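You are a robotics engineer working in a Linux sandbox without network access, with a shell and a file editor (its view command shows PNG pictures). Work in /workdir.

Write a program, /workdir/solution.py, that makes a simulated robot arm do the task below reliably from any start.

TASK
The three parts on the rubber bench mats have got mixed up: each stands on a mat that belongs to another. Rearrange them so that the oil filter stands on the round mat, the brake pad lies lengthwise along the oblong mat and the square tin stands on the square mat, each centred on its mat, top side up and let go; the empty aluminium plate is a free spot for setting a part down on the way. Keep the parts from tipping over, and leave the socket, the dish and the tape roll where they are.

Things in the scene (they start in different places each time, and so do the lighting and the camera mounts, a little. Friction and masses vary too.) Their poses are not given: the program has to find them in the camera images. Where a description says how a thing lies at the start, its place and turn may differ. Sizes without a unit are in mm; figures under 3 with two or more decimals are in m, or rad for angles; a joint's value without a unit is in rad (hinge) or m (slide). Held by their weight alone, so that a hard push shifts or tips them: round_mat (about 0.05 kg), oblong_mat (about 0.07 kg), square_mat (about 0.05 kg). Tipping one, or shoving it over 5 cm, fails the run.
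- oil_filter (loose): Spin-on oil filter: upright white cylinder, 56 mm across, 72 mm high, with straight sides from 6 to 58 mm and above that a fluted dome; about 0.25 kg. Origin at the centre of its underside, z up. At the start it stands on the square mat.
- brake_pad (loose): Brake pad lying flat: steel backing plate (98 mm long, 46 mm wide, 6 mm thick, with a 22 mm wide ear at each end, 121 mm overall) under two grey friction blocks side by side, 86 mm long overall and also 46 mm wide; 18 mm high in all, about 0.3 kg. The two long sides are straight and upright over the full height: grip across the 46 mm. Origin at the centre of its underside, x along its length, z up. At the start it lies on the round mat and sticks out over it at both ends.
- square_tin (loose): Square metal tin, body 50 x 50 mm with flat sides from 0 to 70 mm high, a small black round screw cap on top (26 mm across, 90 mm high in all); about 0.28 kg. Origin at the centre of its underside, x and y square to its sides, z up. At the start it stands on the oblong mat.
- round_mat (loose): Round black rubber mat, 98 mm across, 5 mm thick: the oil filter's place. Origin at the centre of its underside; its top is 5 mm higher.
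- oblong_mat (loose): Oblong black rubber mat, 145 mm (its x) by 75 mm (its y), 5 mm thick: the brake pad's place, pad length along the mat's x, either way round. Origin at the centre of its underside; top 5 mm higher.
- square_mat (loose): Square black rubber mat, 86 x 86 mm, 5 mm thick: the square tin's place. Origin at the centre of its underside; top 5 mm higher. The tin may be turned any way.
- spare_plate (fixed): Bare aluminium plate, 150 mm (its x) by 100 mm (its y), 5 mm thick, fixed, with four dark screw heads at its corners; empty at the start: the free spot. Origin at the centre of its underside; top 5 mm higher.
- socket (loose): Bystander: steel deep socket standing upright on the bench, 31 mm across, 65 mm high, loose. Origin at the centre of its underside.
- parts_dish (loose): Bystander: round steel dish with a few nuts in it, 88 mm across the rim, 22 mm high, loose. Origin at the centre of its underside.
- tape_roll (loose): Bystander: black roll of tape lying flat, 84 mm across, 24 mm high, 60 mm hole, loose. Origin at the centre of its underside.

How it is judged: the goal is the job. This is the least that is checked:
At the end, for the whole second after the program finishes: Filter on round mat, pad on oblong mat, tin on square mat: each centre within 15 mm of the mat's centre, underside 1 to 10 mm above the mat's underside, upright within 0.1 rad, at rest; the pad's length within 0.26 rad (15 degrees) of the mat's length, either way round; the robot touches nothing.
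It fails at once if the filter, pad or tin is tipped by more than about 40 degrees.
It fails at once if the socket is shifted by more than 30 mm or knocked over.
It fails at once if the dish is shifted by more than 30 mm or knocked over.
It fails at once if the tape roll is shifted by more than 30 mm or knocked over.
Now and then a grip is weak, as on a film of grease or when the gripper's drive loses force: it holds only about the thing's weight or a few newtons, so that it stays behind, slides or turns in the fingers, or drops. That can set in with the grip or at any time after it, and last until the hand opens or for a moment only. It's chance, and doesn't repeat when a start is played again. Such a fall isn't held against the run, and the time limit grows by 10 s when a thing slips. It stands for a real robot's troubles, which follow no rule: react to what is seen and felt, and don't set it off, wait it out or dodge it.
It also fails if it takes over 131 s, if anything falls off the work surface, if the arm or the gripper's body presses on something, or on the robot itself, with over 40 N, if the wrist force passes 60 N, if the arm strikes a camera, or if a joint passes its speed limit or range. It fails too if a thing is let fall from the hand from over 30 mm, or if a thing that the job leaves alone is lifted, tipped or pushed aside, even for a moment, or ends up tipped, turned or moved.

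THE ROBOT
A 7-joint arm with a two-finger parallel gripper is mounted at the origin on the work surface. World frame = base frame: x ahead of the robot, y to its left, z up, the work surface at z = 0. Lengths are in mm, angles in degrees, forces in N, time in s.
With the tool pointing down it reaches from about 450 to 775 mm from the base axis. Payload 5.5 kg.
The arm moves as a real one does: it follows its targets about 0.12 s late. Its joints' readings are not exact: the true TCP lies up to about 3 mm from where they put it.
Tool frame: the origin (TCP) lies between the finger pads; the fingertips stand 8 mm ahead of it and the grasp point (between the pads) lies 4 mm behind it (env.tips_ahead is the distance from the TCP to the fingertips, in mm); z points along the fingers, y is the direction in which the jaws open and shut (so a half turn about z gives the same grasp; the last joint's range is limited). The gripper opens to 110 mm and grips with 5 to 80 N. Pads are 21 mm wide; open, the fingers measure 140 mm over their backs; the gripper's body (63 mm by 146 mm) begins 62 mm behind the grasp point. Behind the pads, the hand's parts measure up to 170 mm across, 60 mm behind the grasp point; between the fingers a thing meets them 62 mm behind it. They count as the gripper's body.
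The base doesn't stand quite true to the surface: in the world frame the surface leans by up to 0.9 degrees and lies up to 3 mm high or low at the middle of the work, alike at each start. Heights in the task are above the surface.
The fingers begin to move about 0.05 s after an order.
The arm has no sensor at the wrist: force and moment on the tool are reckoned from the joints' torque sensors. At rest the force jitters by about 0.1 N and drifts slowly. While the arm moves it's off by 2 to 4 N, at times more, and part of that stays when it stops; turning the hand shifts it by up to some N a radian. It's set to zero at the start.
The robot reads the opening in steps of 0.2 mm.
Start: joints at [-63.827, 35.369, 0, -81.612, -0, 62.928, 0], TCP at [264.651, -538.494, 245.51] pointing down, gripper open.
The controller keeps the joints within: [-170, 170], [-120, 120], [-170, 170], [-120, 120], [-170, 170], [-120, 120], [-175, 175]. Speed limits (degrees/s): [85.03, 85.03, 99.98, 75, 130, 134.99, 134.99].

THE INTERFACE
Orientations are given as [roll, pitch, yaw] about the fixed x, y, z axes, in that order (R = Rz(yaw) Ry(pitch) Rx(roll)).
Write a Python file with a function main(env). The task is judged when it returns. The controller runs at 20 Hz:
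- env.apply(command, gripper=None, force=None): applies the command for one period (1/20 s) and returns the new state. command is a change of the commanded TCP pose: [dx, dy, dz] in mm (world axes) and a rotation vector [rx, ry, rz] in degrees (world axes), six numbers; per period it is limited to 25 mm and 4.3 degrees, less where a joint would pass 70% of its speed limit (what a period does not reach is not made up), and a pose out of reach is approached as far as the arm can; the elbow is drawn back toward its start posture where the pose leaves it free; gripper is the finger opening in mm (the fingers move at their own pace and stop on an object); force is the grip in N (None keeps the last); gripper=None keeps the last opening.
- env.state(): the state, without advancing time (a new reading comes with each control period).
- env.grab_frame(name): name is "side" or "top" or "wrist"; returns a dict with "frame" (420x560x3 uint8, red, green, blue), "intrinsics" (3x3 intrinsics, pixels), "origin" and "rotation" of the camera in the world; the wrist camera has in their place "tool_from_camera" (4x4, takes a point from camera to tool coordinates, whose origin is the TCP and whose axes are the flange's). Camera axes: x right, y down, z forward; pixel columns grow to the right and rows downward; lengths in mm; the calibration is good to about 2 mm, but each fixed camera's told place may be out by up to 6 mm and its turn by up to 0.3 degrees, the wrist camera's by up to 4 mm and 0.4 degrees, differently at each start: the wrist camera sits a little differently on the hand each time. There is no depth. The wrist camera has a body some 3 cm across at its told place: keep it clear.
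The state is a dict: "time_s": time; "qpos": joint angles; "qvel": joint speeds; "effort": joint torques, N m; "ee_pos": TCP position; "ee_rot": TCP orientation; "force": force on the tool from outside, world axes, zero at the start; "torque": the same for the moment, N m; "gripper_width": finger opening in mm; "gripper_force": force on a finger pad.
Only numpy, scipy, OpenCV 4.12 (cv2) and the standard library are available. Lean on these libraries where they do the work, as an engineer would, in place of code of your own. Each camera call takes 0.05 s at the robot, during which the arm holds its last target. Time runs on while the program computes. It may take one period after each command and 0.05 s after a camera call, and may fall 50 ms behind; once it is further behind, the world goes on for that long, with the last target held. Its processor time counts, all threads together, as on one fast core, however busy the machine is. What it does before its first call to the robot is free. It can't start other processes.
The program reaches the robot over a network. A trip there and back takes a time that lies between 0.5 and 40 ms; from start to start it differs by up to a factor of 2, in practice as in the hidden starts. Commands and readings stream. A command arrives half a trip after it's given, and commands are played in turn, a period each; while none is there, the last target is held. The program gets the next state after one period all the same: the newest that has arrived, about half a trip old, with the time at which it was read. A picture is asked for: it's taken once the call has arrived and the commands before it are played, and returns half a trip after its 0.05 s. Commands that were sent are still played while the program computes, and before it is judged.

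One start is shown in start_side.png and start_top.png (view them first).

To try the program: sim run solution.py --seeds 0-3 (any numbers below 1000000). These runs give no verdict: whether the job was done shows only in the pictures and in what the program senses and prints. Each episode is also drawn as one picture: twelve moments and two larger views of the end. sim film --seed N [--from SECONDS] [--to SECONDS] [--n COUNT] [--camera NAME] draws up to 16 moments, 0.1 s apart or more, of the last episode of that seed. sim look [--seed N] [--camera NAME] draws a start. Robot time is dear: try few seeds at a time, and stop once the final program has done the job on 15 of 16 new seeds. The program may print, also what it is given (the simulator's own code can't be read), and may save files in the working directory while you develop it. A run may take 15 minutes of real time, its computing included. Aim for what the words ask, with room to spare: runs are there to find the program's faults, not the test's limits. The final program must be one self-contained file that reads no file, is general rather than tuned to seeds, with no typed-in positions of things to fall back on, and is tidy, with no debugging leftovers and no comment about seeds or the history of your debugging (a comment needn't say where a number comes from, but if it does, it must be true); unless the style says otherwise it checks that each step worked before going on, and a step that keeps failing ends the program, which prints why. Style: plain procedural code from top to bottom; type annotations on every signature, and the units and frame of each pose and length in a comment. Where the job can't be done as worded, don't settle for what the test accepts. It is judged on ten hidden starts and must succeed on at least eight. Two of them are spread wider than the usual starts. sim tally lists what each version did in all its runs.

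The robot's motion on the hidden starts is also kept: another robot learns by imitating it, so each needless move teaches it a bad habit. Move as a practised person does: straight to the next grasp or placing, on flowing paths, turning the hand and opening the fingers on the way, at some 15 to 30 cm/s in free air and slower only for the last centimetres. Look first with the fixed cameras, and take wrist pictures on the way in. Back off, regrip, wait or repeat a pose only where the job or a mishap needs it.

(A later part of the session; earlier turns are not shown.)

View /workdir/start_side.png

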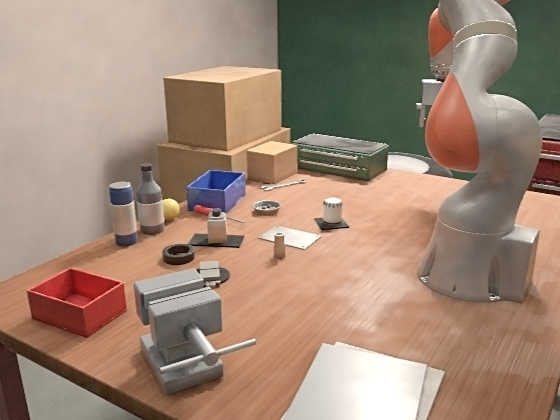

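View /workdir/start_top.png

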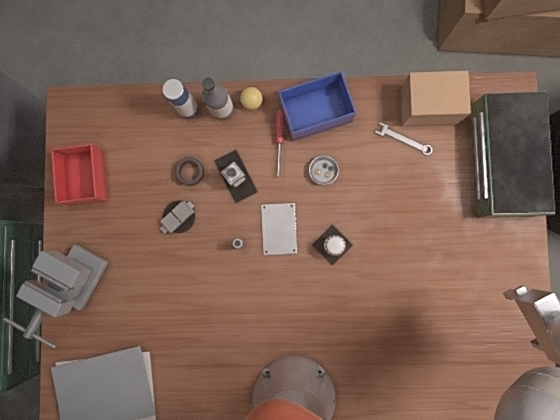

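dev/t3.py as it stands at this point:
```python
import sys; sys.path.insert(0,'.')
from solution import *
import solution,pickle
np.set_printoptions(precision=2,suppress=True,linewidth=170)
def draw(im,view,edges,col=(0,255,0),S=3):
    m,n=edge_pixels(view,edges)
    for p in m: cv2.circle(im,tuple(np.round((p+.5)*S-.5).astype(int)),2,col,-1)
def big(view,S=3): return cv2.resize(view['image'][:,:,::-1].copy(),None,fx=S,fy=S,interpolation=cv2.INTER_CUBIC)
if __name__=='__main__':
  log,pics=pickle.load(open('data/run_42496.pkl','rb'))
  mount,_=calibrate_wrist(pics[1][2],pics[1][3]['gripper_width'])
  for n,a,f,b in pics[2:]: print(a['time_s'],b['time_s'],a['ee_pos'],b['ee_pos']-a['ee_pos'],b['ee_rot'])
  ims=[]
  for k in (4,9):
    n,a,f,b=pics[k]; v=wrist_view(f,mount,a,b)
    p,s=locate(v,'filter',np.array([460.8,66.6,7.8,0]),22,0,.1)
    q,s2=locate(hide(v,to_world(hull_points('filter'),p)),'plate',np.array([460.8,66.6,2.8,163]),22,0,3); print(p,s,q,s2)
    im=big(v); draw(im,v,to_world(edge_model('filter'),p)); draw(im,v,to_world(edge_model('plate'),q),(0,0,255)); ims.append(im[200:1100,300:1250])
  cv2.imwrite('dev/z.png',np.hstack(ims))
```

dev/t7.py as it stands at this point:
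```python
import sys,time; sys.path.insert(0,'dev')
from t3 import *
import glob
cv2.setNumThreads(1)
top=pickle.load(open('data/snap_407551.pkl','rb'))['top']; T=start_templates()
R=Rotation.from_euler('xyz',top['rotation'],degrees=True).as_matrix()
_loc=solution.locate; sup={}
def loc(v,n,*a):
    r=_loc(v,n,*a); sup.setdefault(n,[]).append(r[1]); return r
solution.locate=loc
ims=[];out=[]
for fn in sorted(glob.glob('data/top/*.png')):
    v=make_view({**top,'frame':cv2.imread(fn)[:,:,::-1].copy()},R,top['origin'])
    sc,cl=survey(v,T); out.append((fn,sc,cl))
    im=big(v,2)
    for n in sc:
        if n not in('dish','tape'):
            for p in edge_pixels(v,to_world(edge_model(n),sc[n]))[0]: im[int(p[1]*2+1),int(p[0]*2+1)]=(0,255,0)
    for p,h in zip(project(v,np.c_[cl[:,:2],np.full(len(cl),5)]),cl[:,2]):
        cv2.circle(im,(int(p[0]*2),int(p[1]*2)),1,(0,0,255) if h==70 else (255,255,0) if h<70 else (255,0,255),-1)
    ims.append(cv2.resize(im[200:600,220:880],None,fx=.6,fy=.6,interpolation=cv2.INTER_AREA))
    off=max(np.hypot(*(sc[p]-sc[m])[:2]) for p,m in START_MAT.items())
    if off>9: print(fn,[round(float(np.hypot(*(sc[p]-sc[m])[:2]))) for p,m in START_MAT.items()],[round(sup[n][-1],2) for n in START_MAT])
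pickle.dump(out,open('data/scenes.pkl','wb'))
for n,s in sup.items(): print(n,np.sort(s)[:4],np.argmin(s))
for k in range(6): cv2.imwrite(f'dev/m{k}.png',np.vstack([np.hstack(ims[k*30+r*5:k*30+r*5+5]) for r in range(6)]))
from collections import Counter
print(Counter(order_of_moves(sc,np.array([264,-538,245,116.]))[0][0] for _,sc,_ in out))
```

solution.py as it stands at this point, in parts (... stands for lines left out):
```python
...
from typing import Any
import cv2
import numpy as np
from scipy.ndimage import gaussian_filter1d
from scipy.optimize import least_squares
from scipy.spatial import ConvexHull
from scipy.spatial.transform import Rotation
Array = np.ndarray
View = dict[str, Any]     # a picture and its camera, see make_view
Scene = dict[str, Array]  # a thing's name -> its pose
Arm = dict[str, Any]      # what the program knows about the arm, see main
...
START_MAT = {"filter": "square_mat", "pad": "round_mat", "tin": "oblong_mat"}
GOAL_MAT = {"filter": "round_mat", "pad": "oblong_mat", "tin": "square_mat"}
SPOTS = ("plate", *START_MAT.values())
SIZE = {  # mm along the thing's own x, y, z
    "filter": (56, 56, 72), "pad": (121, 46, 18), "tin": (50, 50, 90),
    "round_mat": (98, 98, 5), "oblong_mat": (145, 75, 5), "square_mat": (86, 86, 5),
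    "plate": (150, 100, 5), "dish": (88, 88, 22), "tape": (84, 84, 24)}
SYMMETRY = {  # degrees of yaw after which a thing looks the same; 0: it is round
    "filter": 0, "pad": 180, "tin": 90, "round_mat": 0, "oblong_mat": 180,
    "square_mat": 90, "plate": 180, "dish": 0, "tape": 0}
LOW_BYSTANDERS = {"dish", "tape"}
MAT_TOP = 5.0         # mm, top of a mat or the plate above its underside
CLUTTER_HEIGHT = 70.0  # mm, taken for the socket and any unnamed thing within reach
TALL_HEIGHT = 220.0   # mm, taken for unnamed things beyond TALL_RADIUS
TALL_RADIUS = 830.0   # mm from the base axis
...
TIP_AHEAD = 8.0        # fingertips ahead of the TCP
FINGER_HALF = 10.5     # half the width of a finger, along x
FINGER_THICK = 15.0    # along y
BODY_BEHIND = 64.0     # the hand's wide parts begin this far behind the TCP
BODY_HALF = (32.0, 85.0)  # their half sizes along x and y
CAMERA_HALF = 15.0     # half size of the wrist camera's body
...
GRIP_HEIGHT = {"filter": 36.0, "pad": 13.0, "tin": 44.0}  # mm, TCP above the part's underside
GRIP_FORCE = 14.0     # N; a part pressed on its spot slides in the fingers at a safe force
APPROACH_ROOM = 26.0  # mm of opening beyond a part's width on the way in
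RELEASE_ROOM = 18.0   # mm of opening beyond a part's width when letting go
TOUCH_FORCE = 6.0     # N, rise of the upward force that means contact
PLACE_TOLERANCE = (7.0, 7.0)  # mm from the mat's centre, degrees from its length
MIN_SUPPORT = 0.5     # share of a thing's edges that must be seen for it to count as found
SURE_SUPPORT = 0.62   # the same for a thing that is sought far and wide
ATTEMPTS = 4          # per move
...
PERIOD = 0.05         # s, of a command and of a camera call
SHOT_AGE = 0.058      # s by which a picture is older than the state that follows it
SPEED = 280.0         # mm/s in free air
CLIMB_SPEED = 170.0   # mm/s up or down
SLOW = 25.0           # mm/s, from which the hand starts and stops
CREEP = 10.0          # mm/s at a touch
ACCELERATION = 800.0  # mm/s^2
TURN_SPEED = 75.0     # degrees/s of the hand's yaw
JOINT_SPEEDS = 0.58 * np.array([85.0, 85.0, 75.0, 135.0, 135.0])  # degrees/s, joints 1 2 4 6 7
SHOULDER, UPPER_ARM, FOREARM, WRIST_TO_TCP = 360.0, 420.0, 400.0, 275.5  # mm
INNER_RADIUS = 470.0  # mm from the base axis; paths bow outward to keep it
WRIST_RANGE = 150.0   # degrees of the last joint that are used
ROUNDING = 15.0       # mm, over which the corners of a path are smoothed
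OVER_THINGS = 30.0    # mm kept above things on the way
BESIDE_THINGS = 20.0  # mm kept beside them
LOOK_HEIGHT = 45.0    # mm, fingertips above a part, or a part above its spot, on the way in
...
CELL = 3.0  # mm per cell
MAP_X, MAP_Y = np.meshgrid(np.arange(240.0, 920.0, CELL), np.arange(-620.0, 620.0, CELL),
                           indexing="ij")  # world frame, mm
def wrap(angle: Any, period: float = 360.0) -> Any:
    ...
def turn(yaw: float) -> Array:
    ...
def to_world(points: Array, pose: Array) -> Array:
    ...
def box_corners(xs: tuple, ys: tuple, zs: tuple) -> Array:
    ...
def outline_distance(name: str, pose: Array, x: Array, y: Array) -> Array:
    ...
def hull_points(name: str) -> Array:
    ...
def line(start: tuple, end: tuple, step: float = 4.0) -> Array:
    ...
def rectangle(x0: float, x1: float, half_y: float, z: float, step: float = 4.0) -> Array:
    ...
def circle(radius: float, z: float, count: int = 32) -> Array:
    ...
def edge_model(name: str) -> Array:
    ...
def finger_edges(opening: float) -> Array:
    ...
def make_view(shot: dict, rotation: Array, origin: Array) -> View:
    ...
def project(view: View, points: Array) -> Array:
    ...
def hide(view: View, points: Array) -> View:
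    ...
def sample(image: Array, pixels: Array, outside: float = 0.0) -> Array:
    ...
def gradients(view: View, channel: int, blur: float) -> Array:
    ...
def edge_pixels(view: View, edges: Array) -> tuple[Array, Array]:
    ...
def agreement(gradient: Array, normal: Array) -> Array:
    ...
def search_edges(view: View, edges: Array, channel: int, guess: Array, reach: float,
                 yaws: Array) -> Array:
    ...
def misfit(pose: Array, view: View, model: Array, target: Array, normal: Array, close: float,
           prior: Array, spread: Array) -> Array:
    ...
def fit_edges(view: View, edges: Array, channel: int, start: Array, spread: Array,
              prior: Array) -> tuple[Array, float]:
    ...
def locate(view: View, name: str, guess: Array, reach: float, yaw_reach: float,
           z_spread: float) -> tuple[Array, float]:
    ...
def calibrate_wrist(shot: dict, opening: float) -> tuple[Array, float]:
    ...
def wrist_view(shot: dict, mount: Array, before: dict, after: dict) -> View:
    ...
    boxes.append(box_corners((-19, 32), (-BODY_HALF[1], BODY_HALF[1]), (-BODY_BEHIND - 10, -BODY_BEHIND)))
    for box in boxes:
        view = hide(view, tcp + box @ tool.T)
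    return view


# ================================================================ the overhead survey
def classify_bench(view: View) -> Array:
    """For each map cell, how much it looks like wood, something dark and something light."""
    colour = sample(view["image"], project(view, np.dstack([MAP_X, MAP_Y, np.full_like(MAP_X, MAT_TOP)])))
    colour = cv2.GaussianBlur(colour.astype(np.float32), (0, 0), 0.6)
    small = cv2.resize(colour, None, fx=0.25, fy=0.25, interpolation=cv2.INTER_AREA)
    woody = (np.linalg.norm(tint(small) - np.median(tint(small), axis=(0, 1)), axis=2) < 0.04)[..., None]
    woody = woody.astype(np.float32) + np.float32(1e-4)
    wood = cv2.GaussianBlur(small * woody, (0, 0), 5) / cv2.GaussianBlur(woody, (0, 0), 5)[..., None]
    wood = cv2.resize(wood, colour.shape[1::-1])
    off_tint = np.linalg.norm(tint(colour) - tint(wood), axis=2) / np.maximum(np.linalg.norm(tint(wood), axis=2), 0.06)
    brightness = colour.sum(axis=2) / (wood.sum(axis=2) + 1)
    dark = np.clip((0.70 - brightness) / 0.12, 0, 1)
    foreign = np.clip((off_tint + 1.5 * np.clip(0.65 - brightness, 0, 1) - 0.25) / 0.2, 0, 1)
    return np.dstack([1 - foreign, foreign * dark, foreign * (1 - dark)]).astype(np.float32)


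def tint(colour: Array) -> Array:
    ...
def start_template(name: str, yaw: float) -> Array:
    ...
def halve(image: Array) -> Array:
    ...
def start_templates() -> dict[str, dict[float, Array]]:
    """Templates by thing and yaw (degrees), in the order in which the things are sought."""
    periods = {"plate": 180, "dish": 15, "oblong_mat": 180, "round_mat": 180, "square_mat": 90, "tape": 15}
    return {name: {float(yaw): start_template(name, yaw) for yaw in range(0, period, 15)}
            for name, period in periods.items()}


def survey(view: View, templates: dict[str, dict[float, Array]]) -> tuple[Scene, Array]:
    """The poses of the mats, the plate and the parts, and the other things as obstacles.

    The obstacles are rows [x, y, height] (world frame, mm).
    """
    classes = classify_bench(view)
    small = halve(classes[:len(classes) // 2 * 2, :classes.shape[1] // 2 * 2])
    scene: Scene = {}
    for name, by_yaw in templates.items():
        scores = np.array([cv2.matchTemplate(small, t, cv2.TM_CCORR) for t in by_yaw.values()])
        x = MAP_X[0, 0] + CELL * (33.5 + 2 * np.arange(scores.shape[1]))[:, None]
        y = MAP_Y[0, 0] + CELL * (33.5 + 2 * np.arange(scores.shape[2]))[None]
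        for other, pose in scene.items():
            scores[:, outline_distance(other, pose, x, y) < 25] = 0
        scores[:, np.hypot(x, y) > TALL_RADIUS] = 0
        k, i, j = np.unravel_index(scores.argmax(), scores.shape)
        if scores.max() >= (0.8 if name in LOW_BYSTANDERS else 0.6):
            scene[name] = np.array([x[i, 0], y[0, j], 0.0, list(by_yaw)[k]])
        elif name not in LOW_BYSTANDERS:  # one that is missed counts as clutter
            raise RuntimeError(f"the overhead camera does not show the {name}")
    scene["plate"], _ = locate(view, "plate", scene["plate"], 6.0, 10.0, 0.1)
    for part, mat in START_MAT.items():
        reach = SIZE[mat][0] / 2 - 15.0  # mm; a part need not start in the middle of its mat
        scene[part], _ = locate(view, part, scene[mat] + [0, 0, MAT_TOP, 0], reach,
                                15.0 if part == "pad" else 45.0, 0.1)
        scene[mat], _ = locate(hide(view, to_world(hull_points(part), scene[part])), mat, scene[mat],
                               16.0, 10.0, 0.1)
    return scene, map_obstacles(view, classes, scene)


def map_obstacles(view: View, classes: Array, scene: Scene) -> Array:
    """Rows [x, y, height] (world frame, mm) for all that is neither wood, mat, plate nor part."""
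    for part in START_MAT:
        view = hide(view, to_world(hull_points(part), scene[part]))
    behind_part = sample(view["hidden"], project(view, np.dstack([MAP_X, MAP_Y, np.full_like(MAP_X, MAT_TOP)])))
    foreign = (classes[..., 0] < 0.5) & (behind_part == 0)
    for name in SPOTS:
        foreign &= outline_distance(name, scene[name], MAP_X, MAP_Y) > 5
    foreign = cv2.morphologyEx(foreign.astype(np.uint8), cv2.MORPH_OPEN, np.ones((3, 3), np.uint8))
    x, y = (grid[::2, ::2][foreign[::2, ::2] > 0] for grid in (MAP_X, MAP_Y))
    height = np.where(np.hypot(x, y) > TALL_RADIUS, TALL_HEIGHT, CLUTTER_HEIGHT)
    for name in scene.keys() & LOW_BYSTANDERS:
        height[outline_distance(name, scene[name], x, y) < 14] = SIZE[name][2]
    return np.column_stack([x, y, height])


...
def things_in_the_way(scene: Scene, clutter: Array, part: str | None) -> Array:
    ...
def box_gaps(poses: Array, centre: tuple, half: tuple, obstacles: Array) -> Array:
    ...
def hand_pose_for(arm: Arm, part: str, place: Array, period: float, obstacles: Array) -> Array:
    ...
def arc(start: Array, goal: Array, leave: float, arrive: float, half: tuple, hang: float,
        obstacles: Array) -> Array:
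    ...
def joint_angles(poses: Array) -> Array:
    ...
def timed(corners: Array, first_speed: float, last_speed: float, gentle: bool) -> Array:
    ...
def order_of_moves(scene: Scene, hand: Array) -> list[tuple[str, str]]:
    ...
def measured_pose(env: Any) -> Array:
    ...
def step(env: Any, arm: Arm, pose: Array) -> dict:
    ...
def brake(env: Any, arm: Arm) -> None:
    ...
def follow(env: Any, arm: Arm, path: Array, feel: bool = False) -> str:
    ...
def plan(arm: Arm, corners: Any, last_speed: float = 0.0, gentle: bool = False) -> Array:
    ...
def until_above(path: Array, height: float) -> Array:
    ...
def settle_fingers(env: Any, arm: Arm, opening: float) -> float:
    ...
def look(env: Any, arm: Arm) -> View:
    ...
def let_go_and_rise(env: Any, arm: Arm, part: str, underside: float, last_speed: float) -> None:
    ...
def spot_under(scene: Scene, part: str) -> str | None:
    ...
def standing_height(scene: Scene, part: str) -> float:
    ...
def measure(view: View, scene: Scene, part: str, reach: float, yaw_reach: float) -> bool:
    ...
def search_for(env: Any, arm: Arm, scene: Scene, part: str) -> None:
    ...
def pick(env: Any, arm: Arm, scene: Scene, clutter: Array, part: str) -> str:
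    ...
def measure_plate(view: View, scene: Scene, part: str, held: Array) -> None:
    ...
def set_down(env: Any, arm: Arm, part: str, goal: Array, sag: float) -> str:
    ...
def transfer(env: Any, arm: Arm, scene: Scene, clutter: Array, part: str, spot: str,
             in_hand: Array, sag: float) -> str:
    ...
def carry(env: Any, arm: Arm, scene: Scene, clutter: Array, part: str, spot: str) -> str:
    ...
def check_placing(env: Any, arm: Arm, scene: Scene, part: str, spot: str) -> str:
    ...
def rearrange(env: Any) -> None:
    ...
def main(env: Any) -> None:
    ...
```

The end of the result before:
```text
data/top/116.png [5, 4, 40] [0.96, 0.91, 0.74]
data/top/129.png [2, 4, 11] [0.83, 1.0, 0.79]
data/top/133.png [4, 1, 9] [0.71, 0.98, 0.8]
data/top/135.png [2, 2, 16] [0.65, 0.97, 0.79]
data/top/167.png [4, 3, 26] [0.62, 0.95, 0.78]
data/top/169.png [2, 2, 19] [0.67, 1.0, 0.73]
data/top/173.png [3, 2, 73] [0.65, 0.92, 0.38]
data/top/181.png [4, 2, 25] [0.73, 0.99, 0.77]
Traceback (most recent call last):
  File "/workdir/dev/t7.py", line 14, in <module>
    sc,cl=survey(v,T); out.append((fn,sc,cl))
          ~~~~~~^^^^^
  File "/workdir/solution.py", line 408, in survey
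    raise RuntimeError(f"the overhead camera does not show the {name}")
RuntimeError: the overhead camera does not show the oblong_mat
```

```bash
cd /workdir; cat > dev/t9.py <<'E'
import sys; sys.path.insert(0,'dev')
from t3 import *
import glob
cv2.setNumThreads(1)
top=pickle.load(open('data/snap_407551.pkl','rb'))['top']; T=start_templates()
R=Rotation.from_euler('xyz',top['rotation'],degrees=True).as_matrix(); rows=[]
def view(fn): return make_view({**top,'frame':cv2.imread(fn)[:,:,::-1].copy()},R,top['origin'])
sc=[]
fns=sorted(glob.glob('data/top/*.png'))
for fn in fns:
    c=classify_bench(view(fn)); small=halve(c[:len(c)//2*2,:c.shape[1]//2*2])
    sc.append([max(cv2.matchTemplate(small,t,cv2.TM_CCORR).max() for t in T[n].values()) for n in T])
sc=np.array(sc); print(list(T)); print(np.sort(sc,0)[:8]); worst=np.argsort(sc[:,2])[:5]; print([fns[i] for i in worst])
for i in worst:
    v=view(fns[i]); c=classify_bench(v)
    col=sample(v["image"], project(v, np.dstack([MAP_X, MAP_Y, np.full_like(MAP_X, MAT_TOP)])))[:,:,::-1]
    rows.append(np.hstack([col,(c*255).astype(np.uint8)]))
cv2.imwrite('dev/z.png',cv2.resize(np.vstack(rows),None,fx=1.5,fy=1.5))
E
python3 dev/t9.py
```

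View /workdir/dev/z.png

```text
['plate', 'dish', 'oblong_mat', 'round_mat', 'square_mat', 'tape']
[[0.85 0.88 0.55 0.75 0.73 0.72]
 [0.87 0.88 0.56 0.78 0.74 0.73]
 [0.87 0.88 0.6  0.81 0.74 0.74]
 [0.87 0.89 0.66 0.82 0.74 0.76]
 [0.87 0.89 0.66 0.82 0.74 0.78]
 [0.87 0.89 0.67 0.83 0.74 0.78]
 [0.87 0.89 0.67 0.83 0.75 0.79]
 [0.87 0.89 0.67 0.83 0.75 0.79]]
['data/top/219.png', 'data/top/190.png', 'data/top/173.png', 'data/top/122.png', 'data/top/212.png']
```

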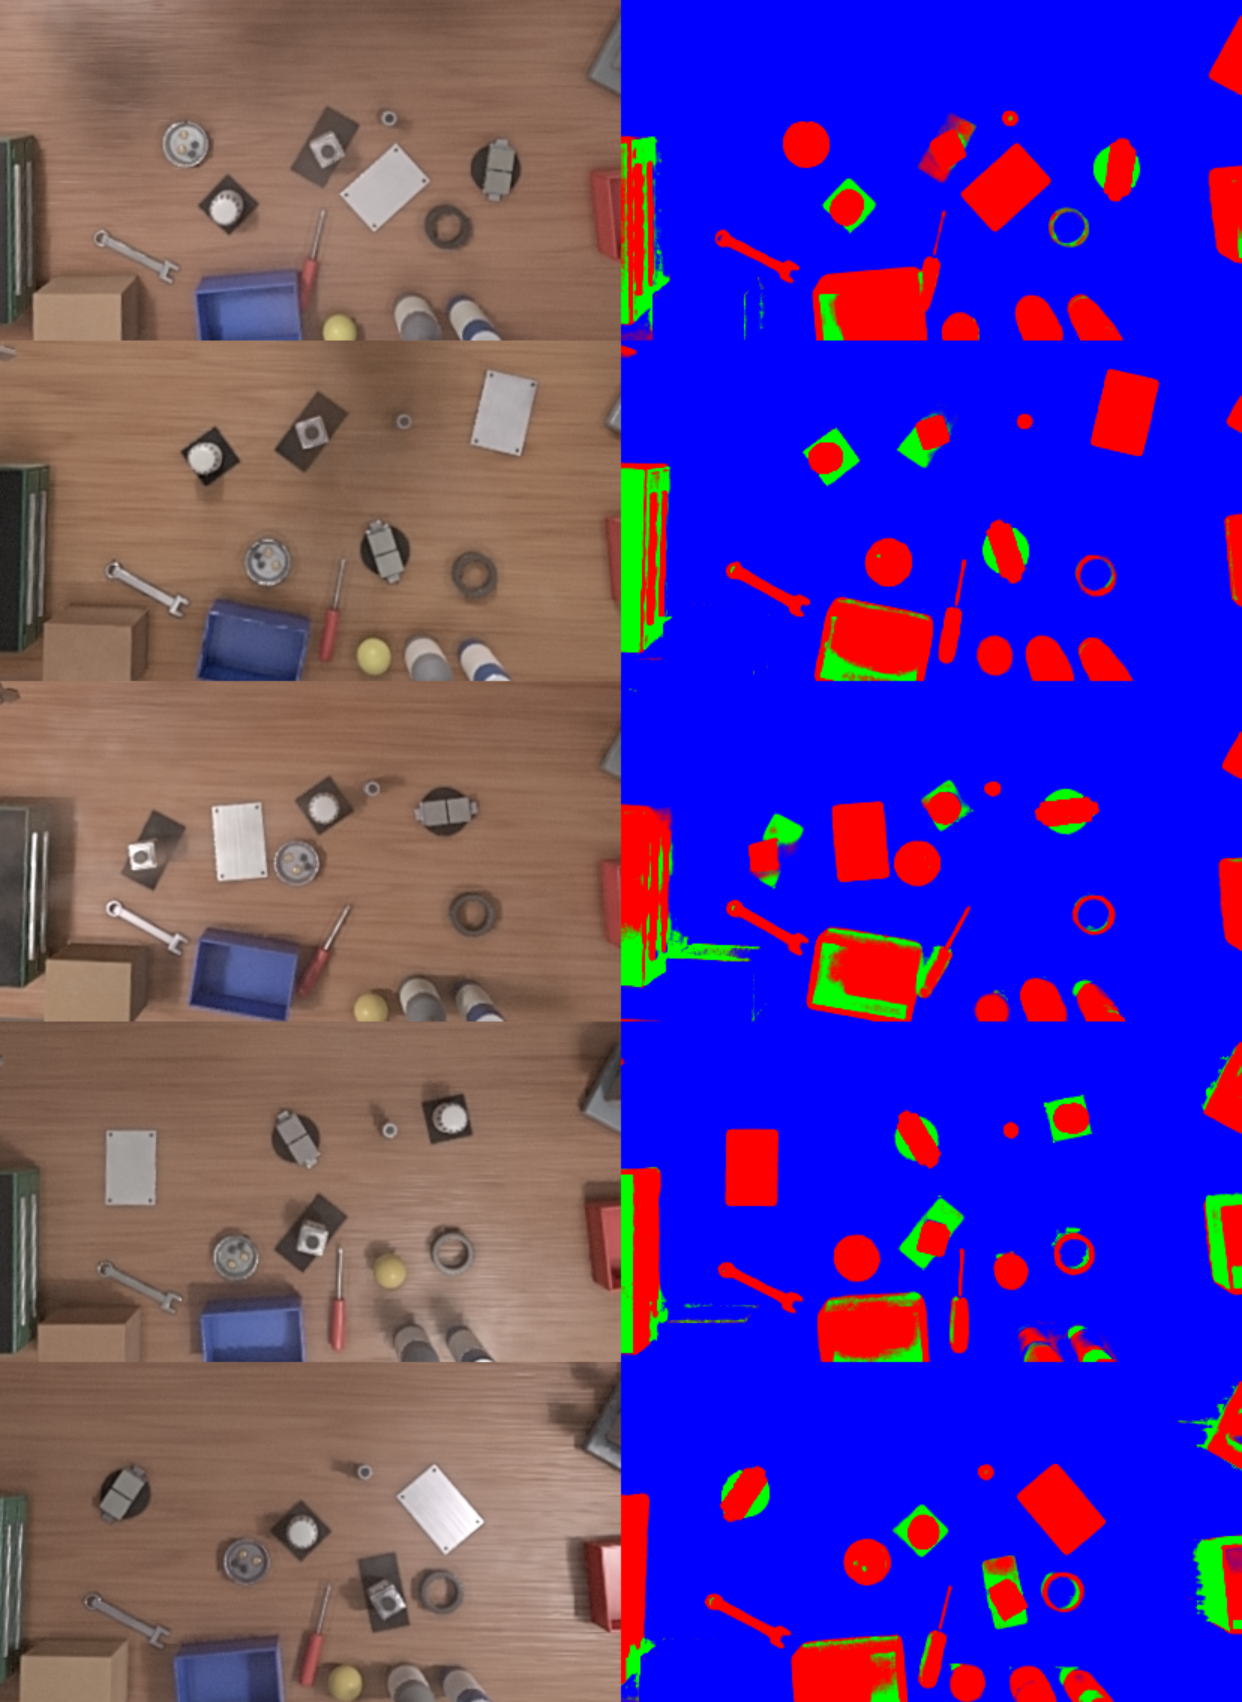

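```bash
cd /workdir; python3 - <<'E'
s=open('solution.py').read()
def rep(a,b):
    global s
    assert s.count(a)==1,(a,s.count(a)); s=s.replace(a,b)
rep('''def classify_bench(view: View) -> Array:
    """For each map cell, how much it looks like wood, something dark and something light."""''',
'''def classify_bench(view: View) -> tuple[Array, Array]:
    """How much each map cell looks like wood, dark or light; and where it is neither wood nor shadow."""''')
rep('''    dark = np.clip((0.70 - brightness) / 0.12, 0, 1)
''','')
rep('''    return np.dstack([1 - foreign, foreign * dark, foreign * (1 - dark)]).astype(np.float32)''',
'''    dark = np.clip((0.78 - colour[..., 0] / (wood[..., 0] + 1)) / 0.15, 0, 1)
    classes = np.dstack([(1 - foreign) * (1 - dark), dark, foreign * (1 - dark)])
    return classes.astype(np.float32), foreign > 0.5''')
a=s.index("def survey("); b=s.index("def map_obstacles")
s=s[:a]+'''def confirm(view: View, name: str, guess: Array) -> Scene:
    """The poses of a thing and of the part on it if its outline shows near a guess, else nothing."""
    found: Scene = {}
    for part in (part for part, mat in START_MAT.items() if mat == name):
        reach = SIZE[name][0] / 2 - 15.0  # mm; a part need not start in the middle of its mat
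        found[part], _ = locate(view, part, guess + [0, 0, MAT_TOP, 0], reach,
                                15.0 if part == "pad" else 45.0, 0.1)
        view = hide(view, to_world(hull_points(part), found[part]))
    found[name], support = locate(view, name, guess, 16.0, 10.0, 0.1)
    return found if support >= 0.7 else {}


def survey(view: View, templates: dict[str, dict[float, Array]]) -> tuple[Scene, Array]:
    """The poses of the mats, the plate and the parts, and the other things as obstacles.

    The obstacles are rows [x, y, height] (world frame, mm).
    """
    classes, foreign = classify_bench(view)
    small = halve(classes[:len(classes) // 2 * 2, :classes.shape[1] // 2 * 2])
    scene: Scene = {}
    for name, by_yaw in templates.items():
        scores = np.array([cv2.matchTemplate(small, t, cv2.TM_CCORR) for t in by_yaw.values()])
        x = MAP_X[0, 0] + CELL * (33.5 + 2 * np.arange(scores.shape[1]))[:, None]  # mm, template centres
        y = MAP_Y[0, 0] + CELL * (33.5 + 2 * np.arange(scores.shape[2]))[None]
        scores[:, np.hypot(x, y) > TALL_RADIUS] = 0
        for other, pose in scene.items():
            scores[:, outline_distance(other, pose, x, y) < 25] = 0
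        while name not in scene and scores.max() >= (0.8 if name in LOW_BYSTANDERS else 0.55):
            k, i, j = np.unravel_index(scores.argmax(), scores.shape)
            guess = np.array([x[i, 0], y[0, j], 0.0, list(by_yaw)[k]])
            scene.update({name: guess} if name in LOW_BYSTANDERS else confirm(view, name, guess))
            scores[:, np.hypot(x - guess[0], y - guess[1]) < 20] = 0
        if name in SPOTS and name not in scene:  # a bystander that is missed counts as clutter
            raise RuntimeError(f"the overhead camera does not show the {name}")
    return scene, map_obstacles(view, foreign, scene)


'''+s[b:]
rep("def map_obstacles(view: View, classes: Array,","def map_obstacles(view: View, foreign: Array,")
rep('''for all that is neither wood, mat, plate nor part."""''','''for the foreign map cells that are no spot or part."""''')
rep("foreign = (classes[..., 0] < 0.5) & (behind_part == 0)","foreign = foreign & (behind_part == 0)")
rep('''    foreign = cv2.morphologyEx(foreign.astype(np.uint8), cv2.MORPH_OPEN, np.ones((3, 3), np.uint8))
''','''    for name in scene.keys() & LOW_BYSTANDERS:
        foreign |= outline_distance(name, scene[name], MAP_X, MAP_Y) < 0
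    foreign = cv2.morphologyEx(foreign.astype(np.uint8), cv2.MORPH_OPEN, np.ones((3, 3), np.uint8))
''')
open('solution.py','w').write(s)
E
sed -i 's/c=classify_bench(view(fn));/c=classify_bench(view(fn))[0];/; s/c=classify_bench(v)$/c=classify_bench(v)[0]/' dev/t9.py; python3 dev/t9.py; sed -i 's/print(n,np.sort(s)\[:4\],np.argmin(s))/print(n,len(s),np.sort(s)[:6],np.argmin(s))/' dev/t7.py; python3 dev/t7.py; python3 - <<'E'
import pickle,numpy as np
o=pickle.load(open('/workdir/data/scenes.pkl','rb'))
print([(f,n) for f,sc,cl in o for n in ('dish','tape') if n not in sc])
for n in ['plate','round_mat','oblong_mat','square_mat','tape','dish']:
    p=np.array([sc[n] for f,sc,cl in o if n in sc]); r=np.hypot(p[:,0],p[:,1]); print(n,r.min().round(),r.max().round(),p[:,:2].min(0).round(),p[:,:2].max(0).round())
# socket: 70-high clutter inside 650 mm
print(sorted((int(((cl[:,2]==70)&(np.hypot(cl[:,0],cl[:,1])<600)&(abs(cl[:,1])<420)).sum()),f) for f,sc,cl in o)[:6])
E
```

```text
['plate', 'dish', 'oblong_mat', 'round_mat', 'square_mat', 'tape']
[[0.85 0.77 0.75 0.86 0.78 0.73]
 [0.87 0.77 0.75 0.88 0.8  0.73]
 [0.87 0.77 0.76 0.89 0.81 0.74]
 [0.87 0.78 0.77 0.89 0.81 0.75]
 [0.87 0.78 0.77 0.89 0.82 0.76]
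 [0.87 0.78 0.77 0.89 0.82 0.76]
 [0.87 0.78 0.78 0.89 0.83 0.77]
 [0.87 0.79 0.78 0.89 0.83 0.77]]
['data/top/219.png', 'data/top/122.png', 'data/top/173.png', 'data/top/224.png', 'data/top/100.png']
data/top/116.png [5, 4, 40] [0.96, 0.91, 0.74]
data/top/129.png [2, 4, 11] [0.83, 1.0, 0.79]
data/top/133.png [4, 1, 9] [0.71, 0.98, 0.8]
data/top/135.png [2, 2, 16] [0.65, 0.97, 0.79]
data/top/167.png [4, 3, 26] [0.62, 0.95, 0.78]
data/top/169.png [2, 2, 19] [0.67, 1.0, 0.73]
data/top/181.png [4, 2, 25] [0.73, 0.99, 0.77]
data/top/192.png [5, 3, 18] [0.69, 0.9, 0.75]
data/top/195.png [6, 3, 10] [0.69, 0.91, 0.79]
[('data/top/133.png', 'tape'), ('data/top/144.png', 'tape'), ('data/top/158.png', 'tape')]
plate 419.0 720.0 [ 374. -367.] [715. 440.]
round_mat 413.0 728.0 [ 364. -325.] [728. 354.]
oblong_mat 427.0 749.0 [ 397. -392.] [723. 430.]
square_mat 409.0 717.0 [ 392. -383.] [697. 438.]
tape 681.0 806.0 [580. 122.] [772. 392.]
dish 576.0 737.0 [ 574. -160.] [724. -34.]
[(20, 'data/top/102.png'), (20, 'data/top/115.png'), (20, 'data/top/131.png'), (20, 'data/top/138.png'), (20, 'data/top/139.png'), (20, 'data/top/149.png')]
Traceback (most recent call last):
  File "/workdir/dev/t7.py", line 14, in <module>
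    sc,cl=survey(v,T); out.append((fn,sc,cl))
          ~~~~~~^^^^^
  File "/workdir/solution.py", line 423, in survey
    raise RuntimeError(f"the overhead camera does not show the {name}")
RuntimeError: the overhead camera does not show the plate
```

```bash
cd /workdir; python3 - <<'E'
s=open('dev/t7.py').read()
s=s.replace("    sc,cl=survey(v,T); out.append((fn,sc,cl))","""    try: sc,cl=survey(v,T)
    except RuntimeError as e: print(fn,e,sup['plate'][-5:]); cv2.imwrite('dev/z.png',big(v)[200:1000,300:1400]); continue
    out.append((fn,sc,cl))""").replace("for k in range(6)","for k in range(5)")
open('dev/t7.py','w').write(s)
E
python3 dev/t7.py
```

View /workdir/dev/z.png

```text
data/top/116.png [5, 4, 40] [0.96, 0.91, 0.74]
data/top/129.png [2, 4, 11] [0.83, 1.0, 0.79]
data/top/133.png [4, 1, 9] [0.71, 0.98, 0.8]
data/top/135.png [2, 2, 16] [0.65, 0.97, 0.79]
data/top/167.png [4, 3, 26] [0.62, 0.95, 0.78]
data/top/169.png [2, 2, 19] [0.67, 1.0, 0.73]
data/top/181.png [4, 2, 25] [0.73, 0.99, 0.77]
data/top/192.png [5, 3, 18] [0.69, 0.9, 0.75]
data/top/195.png [6, 3, 10] [0.69, 0.91, 0.79]
data/top/208.png the overhead camera does not show the plate [0.19, 0.25, 0.32, 0.46, 0.22]
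data/top/231.png [9, 4, 4] [0.54, 0.99, 0.72]
data/top/233.png [4, 4, 20] [0.79, 0.88, 0.77]
data/top/235.png [7, 4, 15] [0.75, 0.99, 0.81]
data/top/250.png the overhead camera does not show the plate [0.25, 0.2, 0.25, 0.29, 0.38]
data/top/256.png [2, 2, 35] [0.6, 0.98, 0.76]
data/top/274.png [3, 5, 31] [0.83, 0.91, 0.71]
data/top/278.png [5, 3, 31] [0.6, 0.85, 0.81]
plate 242 [0.15 0.17 0.19 0.2  0.2  0.22] 132
tin 180 [0.38 0.38 0.64 0.66 0.66 0.67] 73
oblong_mat 180 [0.5  0.52 0.8  0.8  0.8  0.8 ] 73
pad 178 [0.74 0.76 0.79 0.79 0.79 0.8 ] 142
round_mat 178 [0.95 0.95 0.97 0.97 0.97 0.97] 109
filter 178 [0.44 0.46 0.48 0.48 0.48 0.5 ] 41
square_mat 178 [0.98 0.98 0.98 0.98 0.98 0.98] 16
Counter({'pad': 65, 'tin': 57, 'filter': 56})
```

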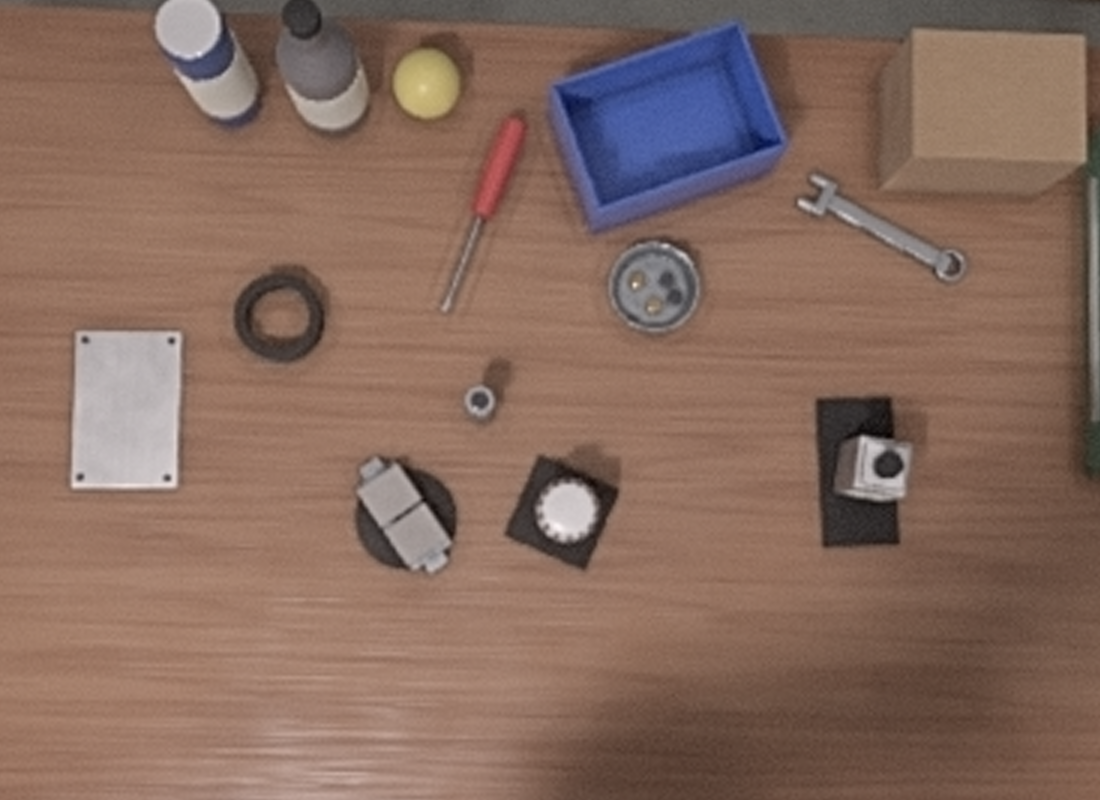

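```bash
cd /workdir; python3 - <<'E'
import sys; sys.path.insert(0,'dev')
from t3 import *
top=pickle.load(open('data/snap_407551.pkl','rb'))['top']; T=start_templates()
R=Rotation.from_euler('xyz',top['rotation'],degrees=True).as_matrix()
_loc=solution.locate; L=[]
def loc(v,n,g,*a):
    r=_loc(v,n,g,*a); L.append((n,round(r[1],2))); return r
solution.locate=loc
for s in (208,250,173):
  for dz in (0,-15,-30):
    L.clear()
    try: survey(make_view({**top,'frame':cv2.imread(f'data/top/{s}.png')[:,:,::-1].copy()},R,top['origin']+np.array([0,0,dz])),T)
    except RuntimeError: pass
    print(s,dz,L[:9])
E
cat solution.py dev/rec.py > dev/run.py; for s in 208 173 219 116; do sim run dev/run.py --seeds $s; done
```

```text
208 0 [('plate', 0.65), ('plate', 0.65), ('plate', 0.69), ('plate', 0.58), ('plate', 0.59), ('plate', 0.43), ('plate', 0.42), ('plate', 0.41), ('plate', 0.44)]
208 -15 [('plate', 0.93), ('tin', 0.75), ('oblong_mat', 1.0), ('pad', 0.98), ('round_mat', 1.0), ('filter', 0.62), ('square_mat', 1.0)]
208 -30 [('plate', 0.98), ('tin', 0.75), ('oblong_mat', 1.0), ('pad', 0.99), ('round_mat', 1.0), ('filter', 0.62), ('square_mat', 1.0)]
250 0 [('plate', 0.5), ('plate', 0.5), ('plate', 0.64), ('plate', 0.62), ('plate', 0.64), ('plate', 0.35), ('plate', 0.35), ('plate', 0.3), ('plate', 0.41)]
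250 -15 [('plate', 0.75), ('tin', 0.77), ('oblong_mat', 1.0), ('pad', 0.88), ('round_mat', 1.0), ('filter', 0.56), ('square_mat', 1.0)]
250 -30 [('plate', 0.97), ('tin', 0.79), ('oblong_mat', 1.0), ('pad', 0.9), ('round_mat', 1.0), ('filter', 0.58), ('square_mat', 1.0)]
173 0 [('plate', 1.0), ('tin', 0.38), ('oblong_mat', 0.5), ('tin', 0.8), ('oblong_mat', 1.0), ('pad', 0.92), ('round_mat', 1.0), ('filter', 0.65), ('square_mat', 1.0)]
173 -15 [('plate', 1.0), ('tin', 0.44), ('oblong_mat', 0.52), ('tin', 0.38), ('oblong_mat', 0.31), ('tin', 0.23), ('oblong_mat', 0.41), ('tin', 0.23), ('oblong_mat', 0.39)]
173 -30 [('plate', 0.99), ('tin', 0.43), ('oblong_mat', 0.42), ('tin', 0.38), ('oblong_mat', 0.31), ('tin', 0.23), ('oblong_mat', 0.44), ('tin', 0.23), ('oblong_mat', 0.59)]
seed 208: ran (31.34 s, 0.76 s of it while the program computed)
  peaks (forces smoothed over 0.04 s; joint_speed as a share of its limit): {'wrist_N': 17.71, 'joint_speed': 0.52}
  printed:
      part pad [578.2 -14.9   8.6  64.3] 0.95 [ 3.1  0.4  3.6 -0.1]
      mat round_mat [578.2 -18.4   3.6  60. ] 0.74 [ 3.6 -0.   3.6 -0. ]
      plate [494.1 419.4   5.   21. ] 1.0 [ 2.1  2.2  5.  -0.1]
      set down touch 2.1
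      part pad [492.7 418.8   9.3 201.4] 0.93 [-1.4 -0.6 -2.8  0.3]
      part filter [570.4 227.9   5.   30. ] 0.65 [ 2.5  0.3  0.  -0. ]
      mat square_mat [575.3 230.2   2.9  37.3] 1.0 [3.  3.4 2.9 0. ]
      set down touch -1.7
      part filter [579.6 -18.2   8.6  30. ] 0.83 [ 1.4  0.2 -0.   0. ]
      mat round_mat [578.3 -17.7   1.4  60. ] 0.95 [ 0.1  0.7 -2.2  0. ]
    the filter is on the round_mat, 0.7 mm and 0.0 degrees off
      part tin [ 512.4 -169.4    5.    51.4] 0.66 [ 4.7 -1.7 -0.   0.2]
      mat oblong_mat [ 509.  -166.8    1.2   40.6] 1.0 [ 4.4  0.2  1.2 -0.3]
      slip 15.79 [ 513.5 -166.5   62.8   51.4] 0.484
      search tin [ 514.2 -169.9    6.2   50.6] 0.62
      search tin [ 515.  -170.5    6.2   51.2] 0.66
    moving the tin to the square_mat: it slipped out of the fingers
      part tin [ 512.9 -170.1    6.1   54.1] 0.55 [-2.1  0.4 -0.   2.9]
      mat oblong_mat [ 509.1 -167.     1.    40.5] 1.0 [ 0.1 -0.1 -0.2 -0. ]
      set down touch 0.8
      part tin [575.4 229.9   7.8  49. ] 0.63 [ 0.1 -0.3 -0.  -5.1]
      mat square_mat [576.  229.2   3.3  37.3] 1.0 [ 0.7 -0.9  0.4  0. ]
    the tin is on the square_mat, 0.9 mm and 0.0 degrees off
      part pad [493.3 418.8   9.3 201.3] 0.92 [ 0.6 -0.   0.1 -0. ]
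      set down touch 0.3
      part pad [ 509.1 -166.8    7.2  220.6] 0.95 [0.  0.2 1.2 0. ]
      mat oblong_mat [ 508.6 -167.     2.2   40.6] 1.0 [-0.5 -0.   1.2  0.1]
    the pad is on the oblong_mat, 0.6 mm and 0.1 degrees off
    done: each part stands on its own mat
    /workdir/data/run_44583.pkl
seed 208 drawn, picture: /workdir/pics/film_14_208.png
1 run
seed 173: ran (26.75 s, 0.68 s of it while the program computed)
  peaks (forces smoothed over 0.04 s; joint_speed as a share of its limit): {'wrist_N': 24.89, 'joint_speed': 0.5}
  printed:
      part filter [500.    6.3   5.   30. ] 0.85 [ 0.5  1.   0.  -0. ]
      mat square_mat [497.9   5.5   1.4  36.2] 1.0 [ 3.5  2.2  1.4 -0.3]
      plate [ 575.3 -163.     1.1    6.5] 1.0 [ 2.6  2.   1.1 -0.2]
      set down touch -0.2
      part filter [ 575.4 -163.2    6.    30. ] 0.88 [ 0.1 -0.2  0.   0. ]
      part tin [ 599.6 -337.6    5.   189.4] 0.77 [ 2.3  0.7  0.  -0.2]
      mat oblong_mat [ 5.981e+02 -3.382e+02  4.000e-01  1.544e+02] 1.0 [ 2.3  0.1  0.4 -0.3]
      set down touch 1.0
      part tin [497.8   5.1   6.4 192.7] 0.64 [-0.1 -0.4 -0.  -1.7]
      mat square_mat [497.8   5.8   1.5  36.3] 1.0 [-0.1  0.3  0.1  0.1]
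    the tin is on the square_mat, 0.7 mm and 0.0 degrees off
      part pad [501.1 246.7  10.3  98.3] 0.98 [ 3.4  3.1  5.3 -0.4]
      mat round_mat [502.7 244.8   5.3 105. ] 0.67 [ 4.1  2.9  5.3 -0. ]
      set down touch 2.1
      part pad [ 597.3 -337.9    5.6  154.5] 1.0 [-0.8  0.3  0.2  0.1]
      mat oblong_mat [ 5.986e+02 -3.383e+02  5.000e-01  1.547e+02] 1.0 [ 0.5 -0.1  0.1  0.2]
    the pad is on the oblong_mat, 1.4 mm and 0.2 degrees off
      part filter [ 575.7 -163.5    6.    30. ] 0.92 [ 0.3 -0.3  0.   0. ]
      set down touch -1.6
      part filter [503.3 243.9  10.3  30. ] 0.88 [ 0.6 -0.8 -0.  -0. ]
      mat round_mat [502.2 245.4   2.5 105. ] 1.0 [-0.6  0.6 -2.8  0. ]
    the filter is on the round_mat, 0.7 mm and 0.0 degrees off
    done: each part stands on its own mat
    /workdir/data/run_42806.pkl
seed 173 drawn, picture: /workdir/pics/film_15_173.png
1 run
seed 219: ran (25.68 s, 0.41 s of it while the program computed)
  peaks (forces smoothed over 0.04 s; joint_speed as a share of its limit): {'wrist_N': 23.24, 'joint_speed': 0.52}
  printed:
      part filter [ 650.3 -158.8    5.    45. ] 0.83 [ 3.1 -5.9  0.   0. ]
      mat square_mat [ 653.5 -160.8    0.9   46. ] 1.0 [ 5.2 -4.8  0.9 -0.3]
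      plate [620.  150.1   3.2 131.5] 1.0 [ 5.6 -1.8  3.2 -0.5]
      set down touch -0.2
      part filter [620.2 149.8   8.   50. ] 0.88 [ 0.2 -0.3 -0.   0. ]
      part tin [537.4  35.8   5.  118.9] 0.78 [ 4.1 -1.3 -0.   0.8]
      mat oblong_mat [539.6  32.3   2.3 149.5] 0.99 [ 4.8 -2.   2.3 -0.6]
      set down touch 0.8
      part tin [ 653.1 -160.9    5.9  119. ] 0.67 [-0.4 -0.1 -0.   0.1]
      mat square_mat [ 653.5 -161.     0.8   46. ] 1.0 [ 0.  -0.2 -0.1  0. ]
    the tin is on the square_mat, 0.4 mm and 0.0 degrees off
      part pad [584.8 370.2  10.5 171.4] 1.0 [ 5.7 -1.3  5.5 -0.3]
      mat round_mat [584.3 368.6   5.5 165. ] 0.91 [ 6.5 -0.4  5.5 -0. ]
      set down touch 1.4
      part pad [539.6  32.    8.4 149.4] 1.0 [-0.  -0.4  1.1 -0. ]
      mat oblong_mat [539.9  31.8   3.4 149.3] 1.0 [ 0.2 -0.6  1.1 -0.2]
    the pad is on the oblong_mat, 0.4 mm and 0.1 degrees off
      part filter [620.5 149.9   8.   50. ] 0.88 [ 0.3  0.1 -0.  -0. ]
      set down touch -0.6
      part filter [584.3 368.   10.4  50. ] 0.92 [-0.  -0.6 -0.  -0. ]
      mat round_mat [583.8 368.7   3.2 165. ] 1.0 [-0.5  0.  -2.3 -0. ]
    the filter is on the round_mat, 0.4 mm and 0.0 degrees off
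    done: each part stands on its own mat
    /workdir/data/run_41328.pkl
seed 219 drawn, picture: /workdir/pics/film_16_219.png
1 run
seed 116: ran (29.59 s, 0.42 s of it while the program computed)
  peaks (forces smoothed over 0.04 s; joint_speed as a share of its limit): {'wrist_N': 24.54, 'joint_speed': 0.58}
  printed:
      part tin [669.6 134.    5.    5.4] 0.73 [ 5.7 -1.8 -0.   0.2]
      mat oblong_mat [703.8 138.9   2.    3.7] 1.0 [ 8.1 -2.9  2.  -0.4]
      plate [ 590.3 -292.4    1.3  133.3] 1.0 [ 6.9 -7.6  1.3 -0.5]
      set down touch -1.0
      part tin [ 588.4 -292.9    5.3    5.6] 0.79 [-1.9 -0.5 -0.   0.1]
      part pad [501.  -10.1   8.6 136. ] 0.95 [ 6.4 -5.9  3.6 -0.1]
      mat round_mat [504.7 -11.4   3.5 135. ] 0.78 [ 6.  -6.   3.6  0. ]
      set down touch 2.7
      part pad [703.6 138.6  10.4 183.8] 1.0 [-0.3 -0.3  3.5  0.1]
      mat oblong_mat [701.4 137.5   5.4   4. ] 1.0 [-2.4 -1.4  3.4  0.3]
    the pad is on the oblong_mat, 2.3 mm and 0.2 degrees off
      part filter [415.1 375.6   5.   60. ] 0.56 [-0.3 -1.2  0.  -0. ]
      mat square_mat [419.1 377.4   3.2  60.1] 1.0 [ 3.9 -2.3  3.2 -0.4]
      set down touch -2.6
      part filter [506.8 -11.5   8.6  60. ] 0.88 [ 2.  -0.1  0.   0. ]
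      mat round_mat [504.6  -9.9   1.9 135. ] 1.0 [-0.1  1.5 -1.6 -0. ]
    the filter is on the round_mat, 2.0 mm and 0.0 degrees off
      part tin [ 589.  -292.9    5.2    3.1] 0.66 [ 0.6  0.  -0.  -2.5]
      set down touch 2.9
      part tin [419.3 377.    8.2   3.2] 0.62 [ 0.2 -0.4 -0.   0. ]
      mat square_mat [419.9 376.5   4.3  60.2] 1.0 [ 0.8 -1.   1.1  0.1]
    the tin is on the square_mat, 0.5 mm and 0.0 degrees off
    done: each part stands on its own mat
    /workdir/data/run_44622.pkl
seed 116 drawn, picture: /workdir/pics/film_17_116.png
1 run
```

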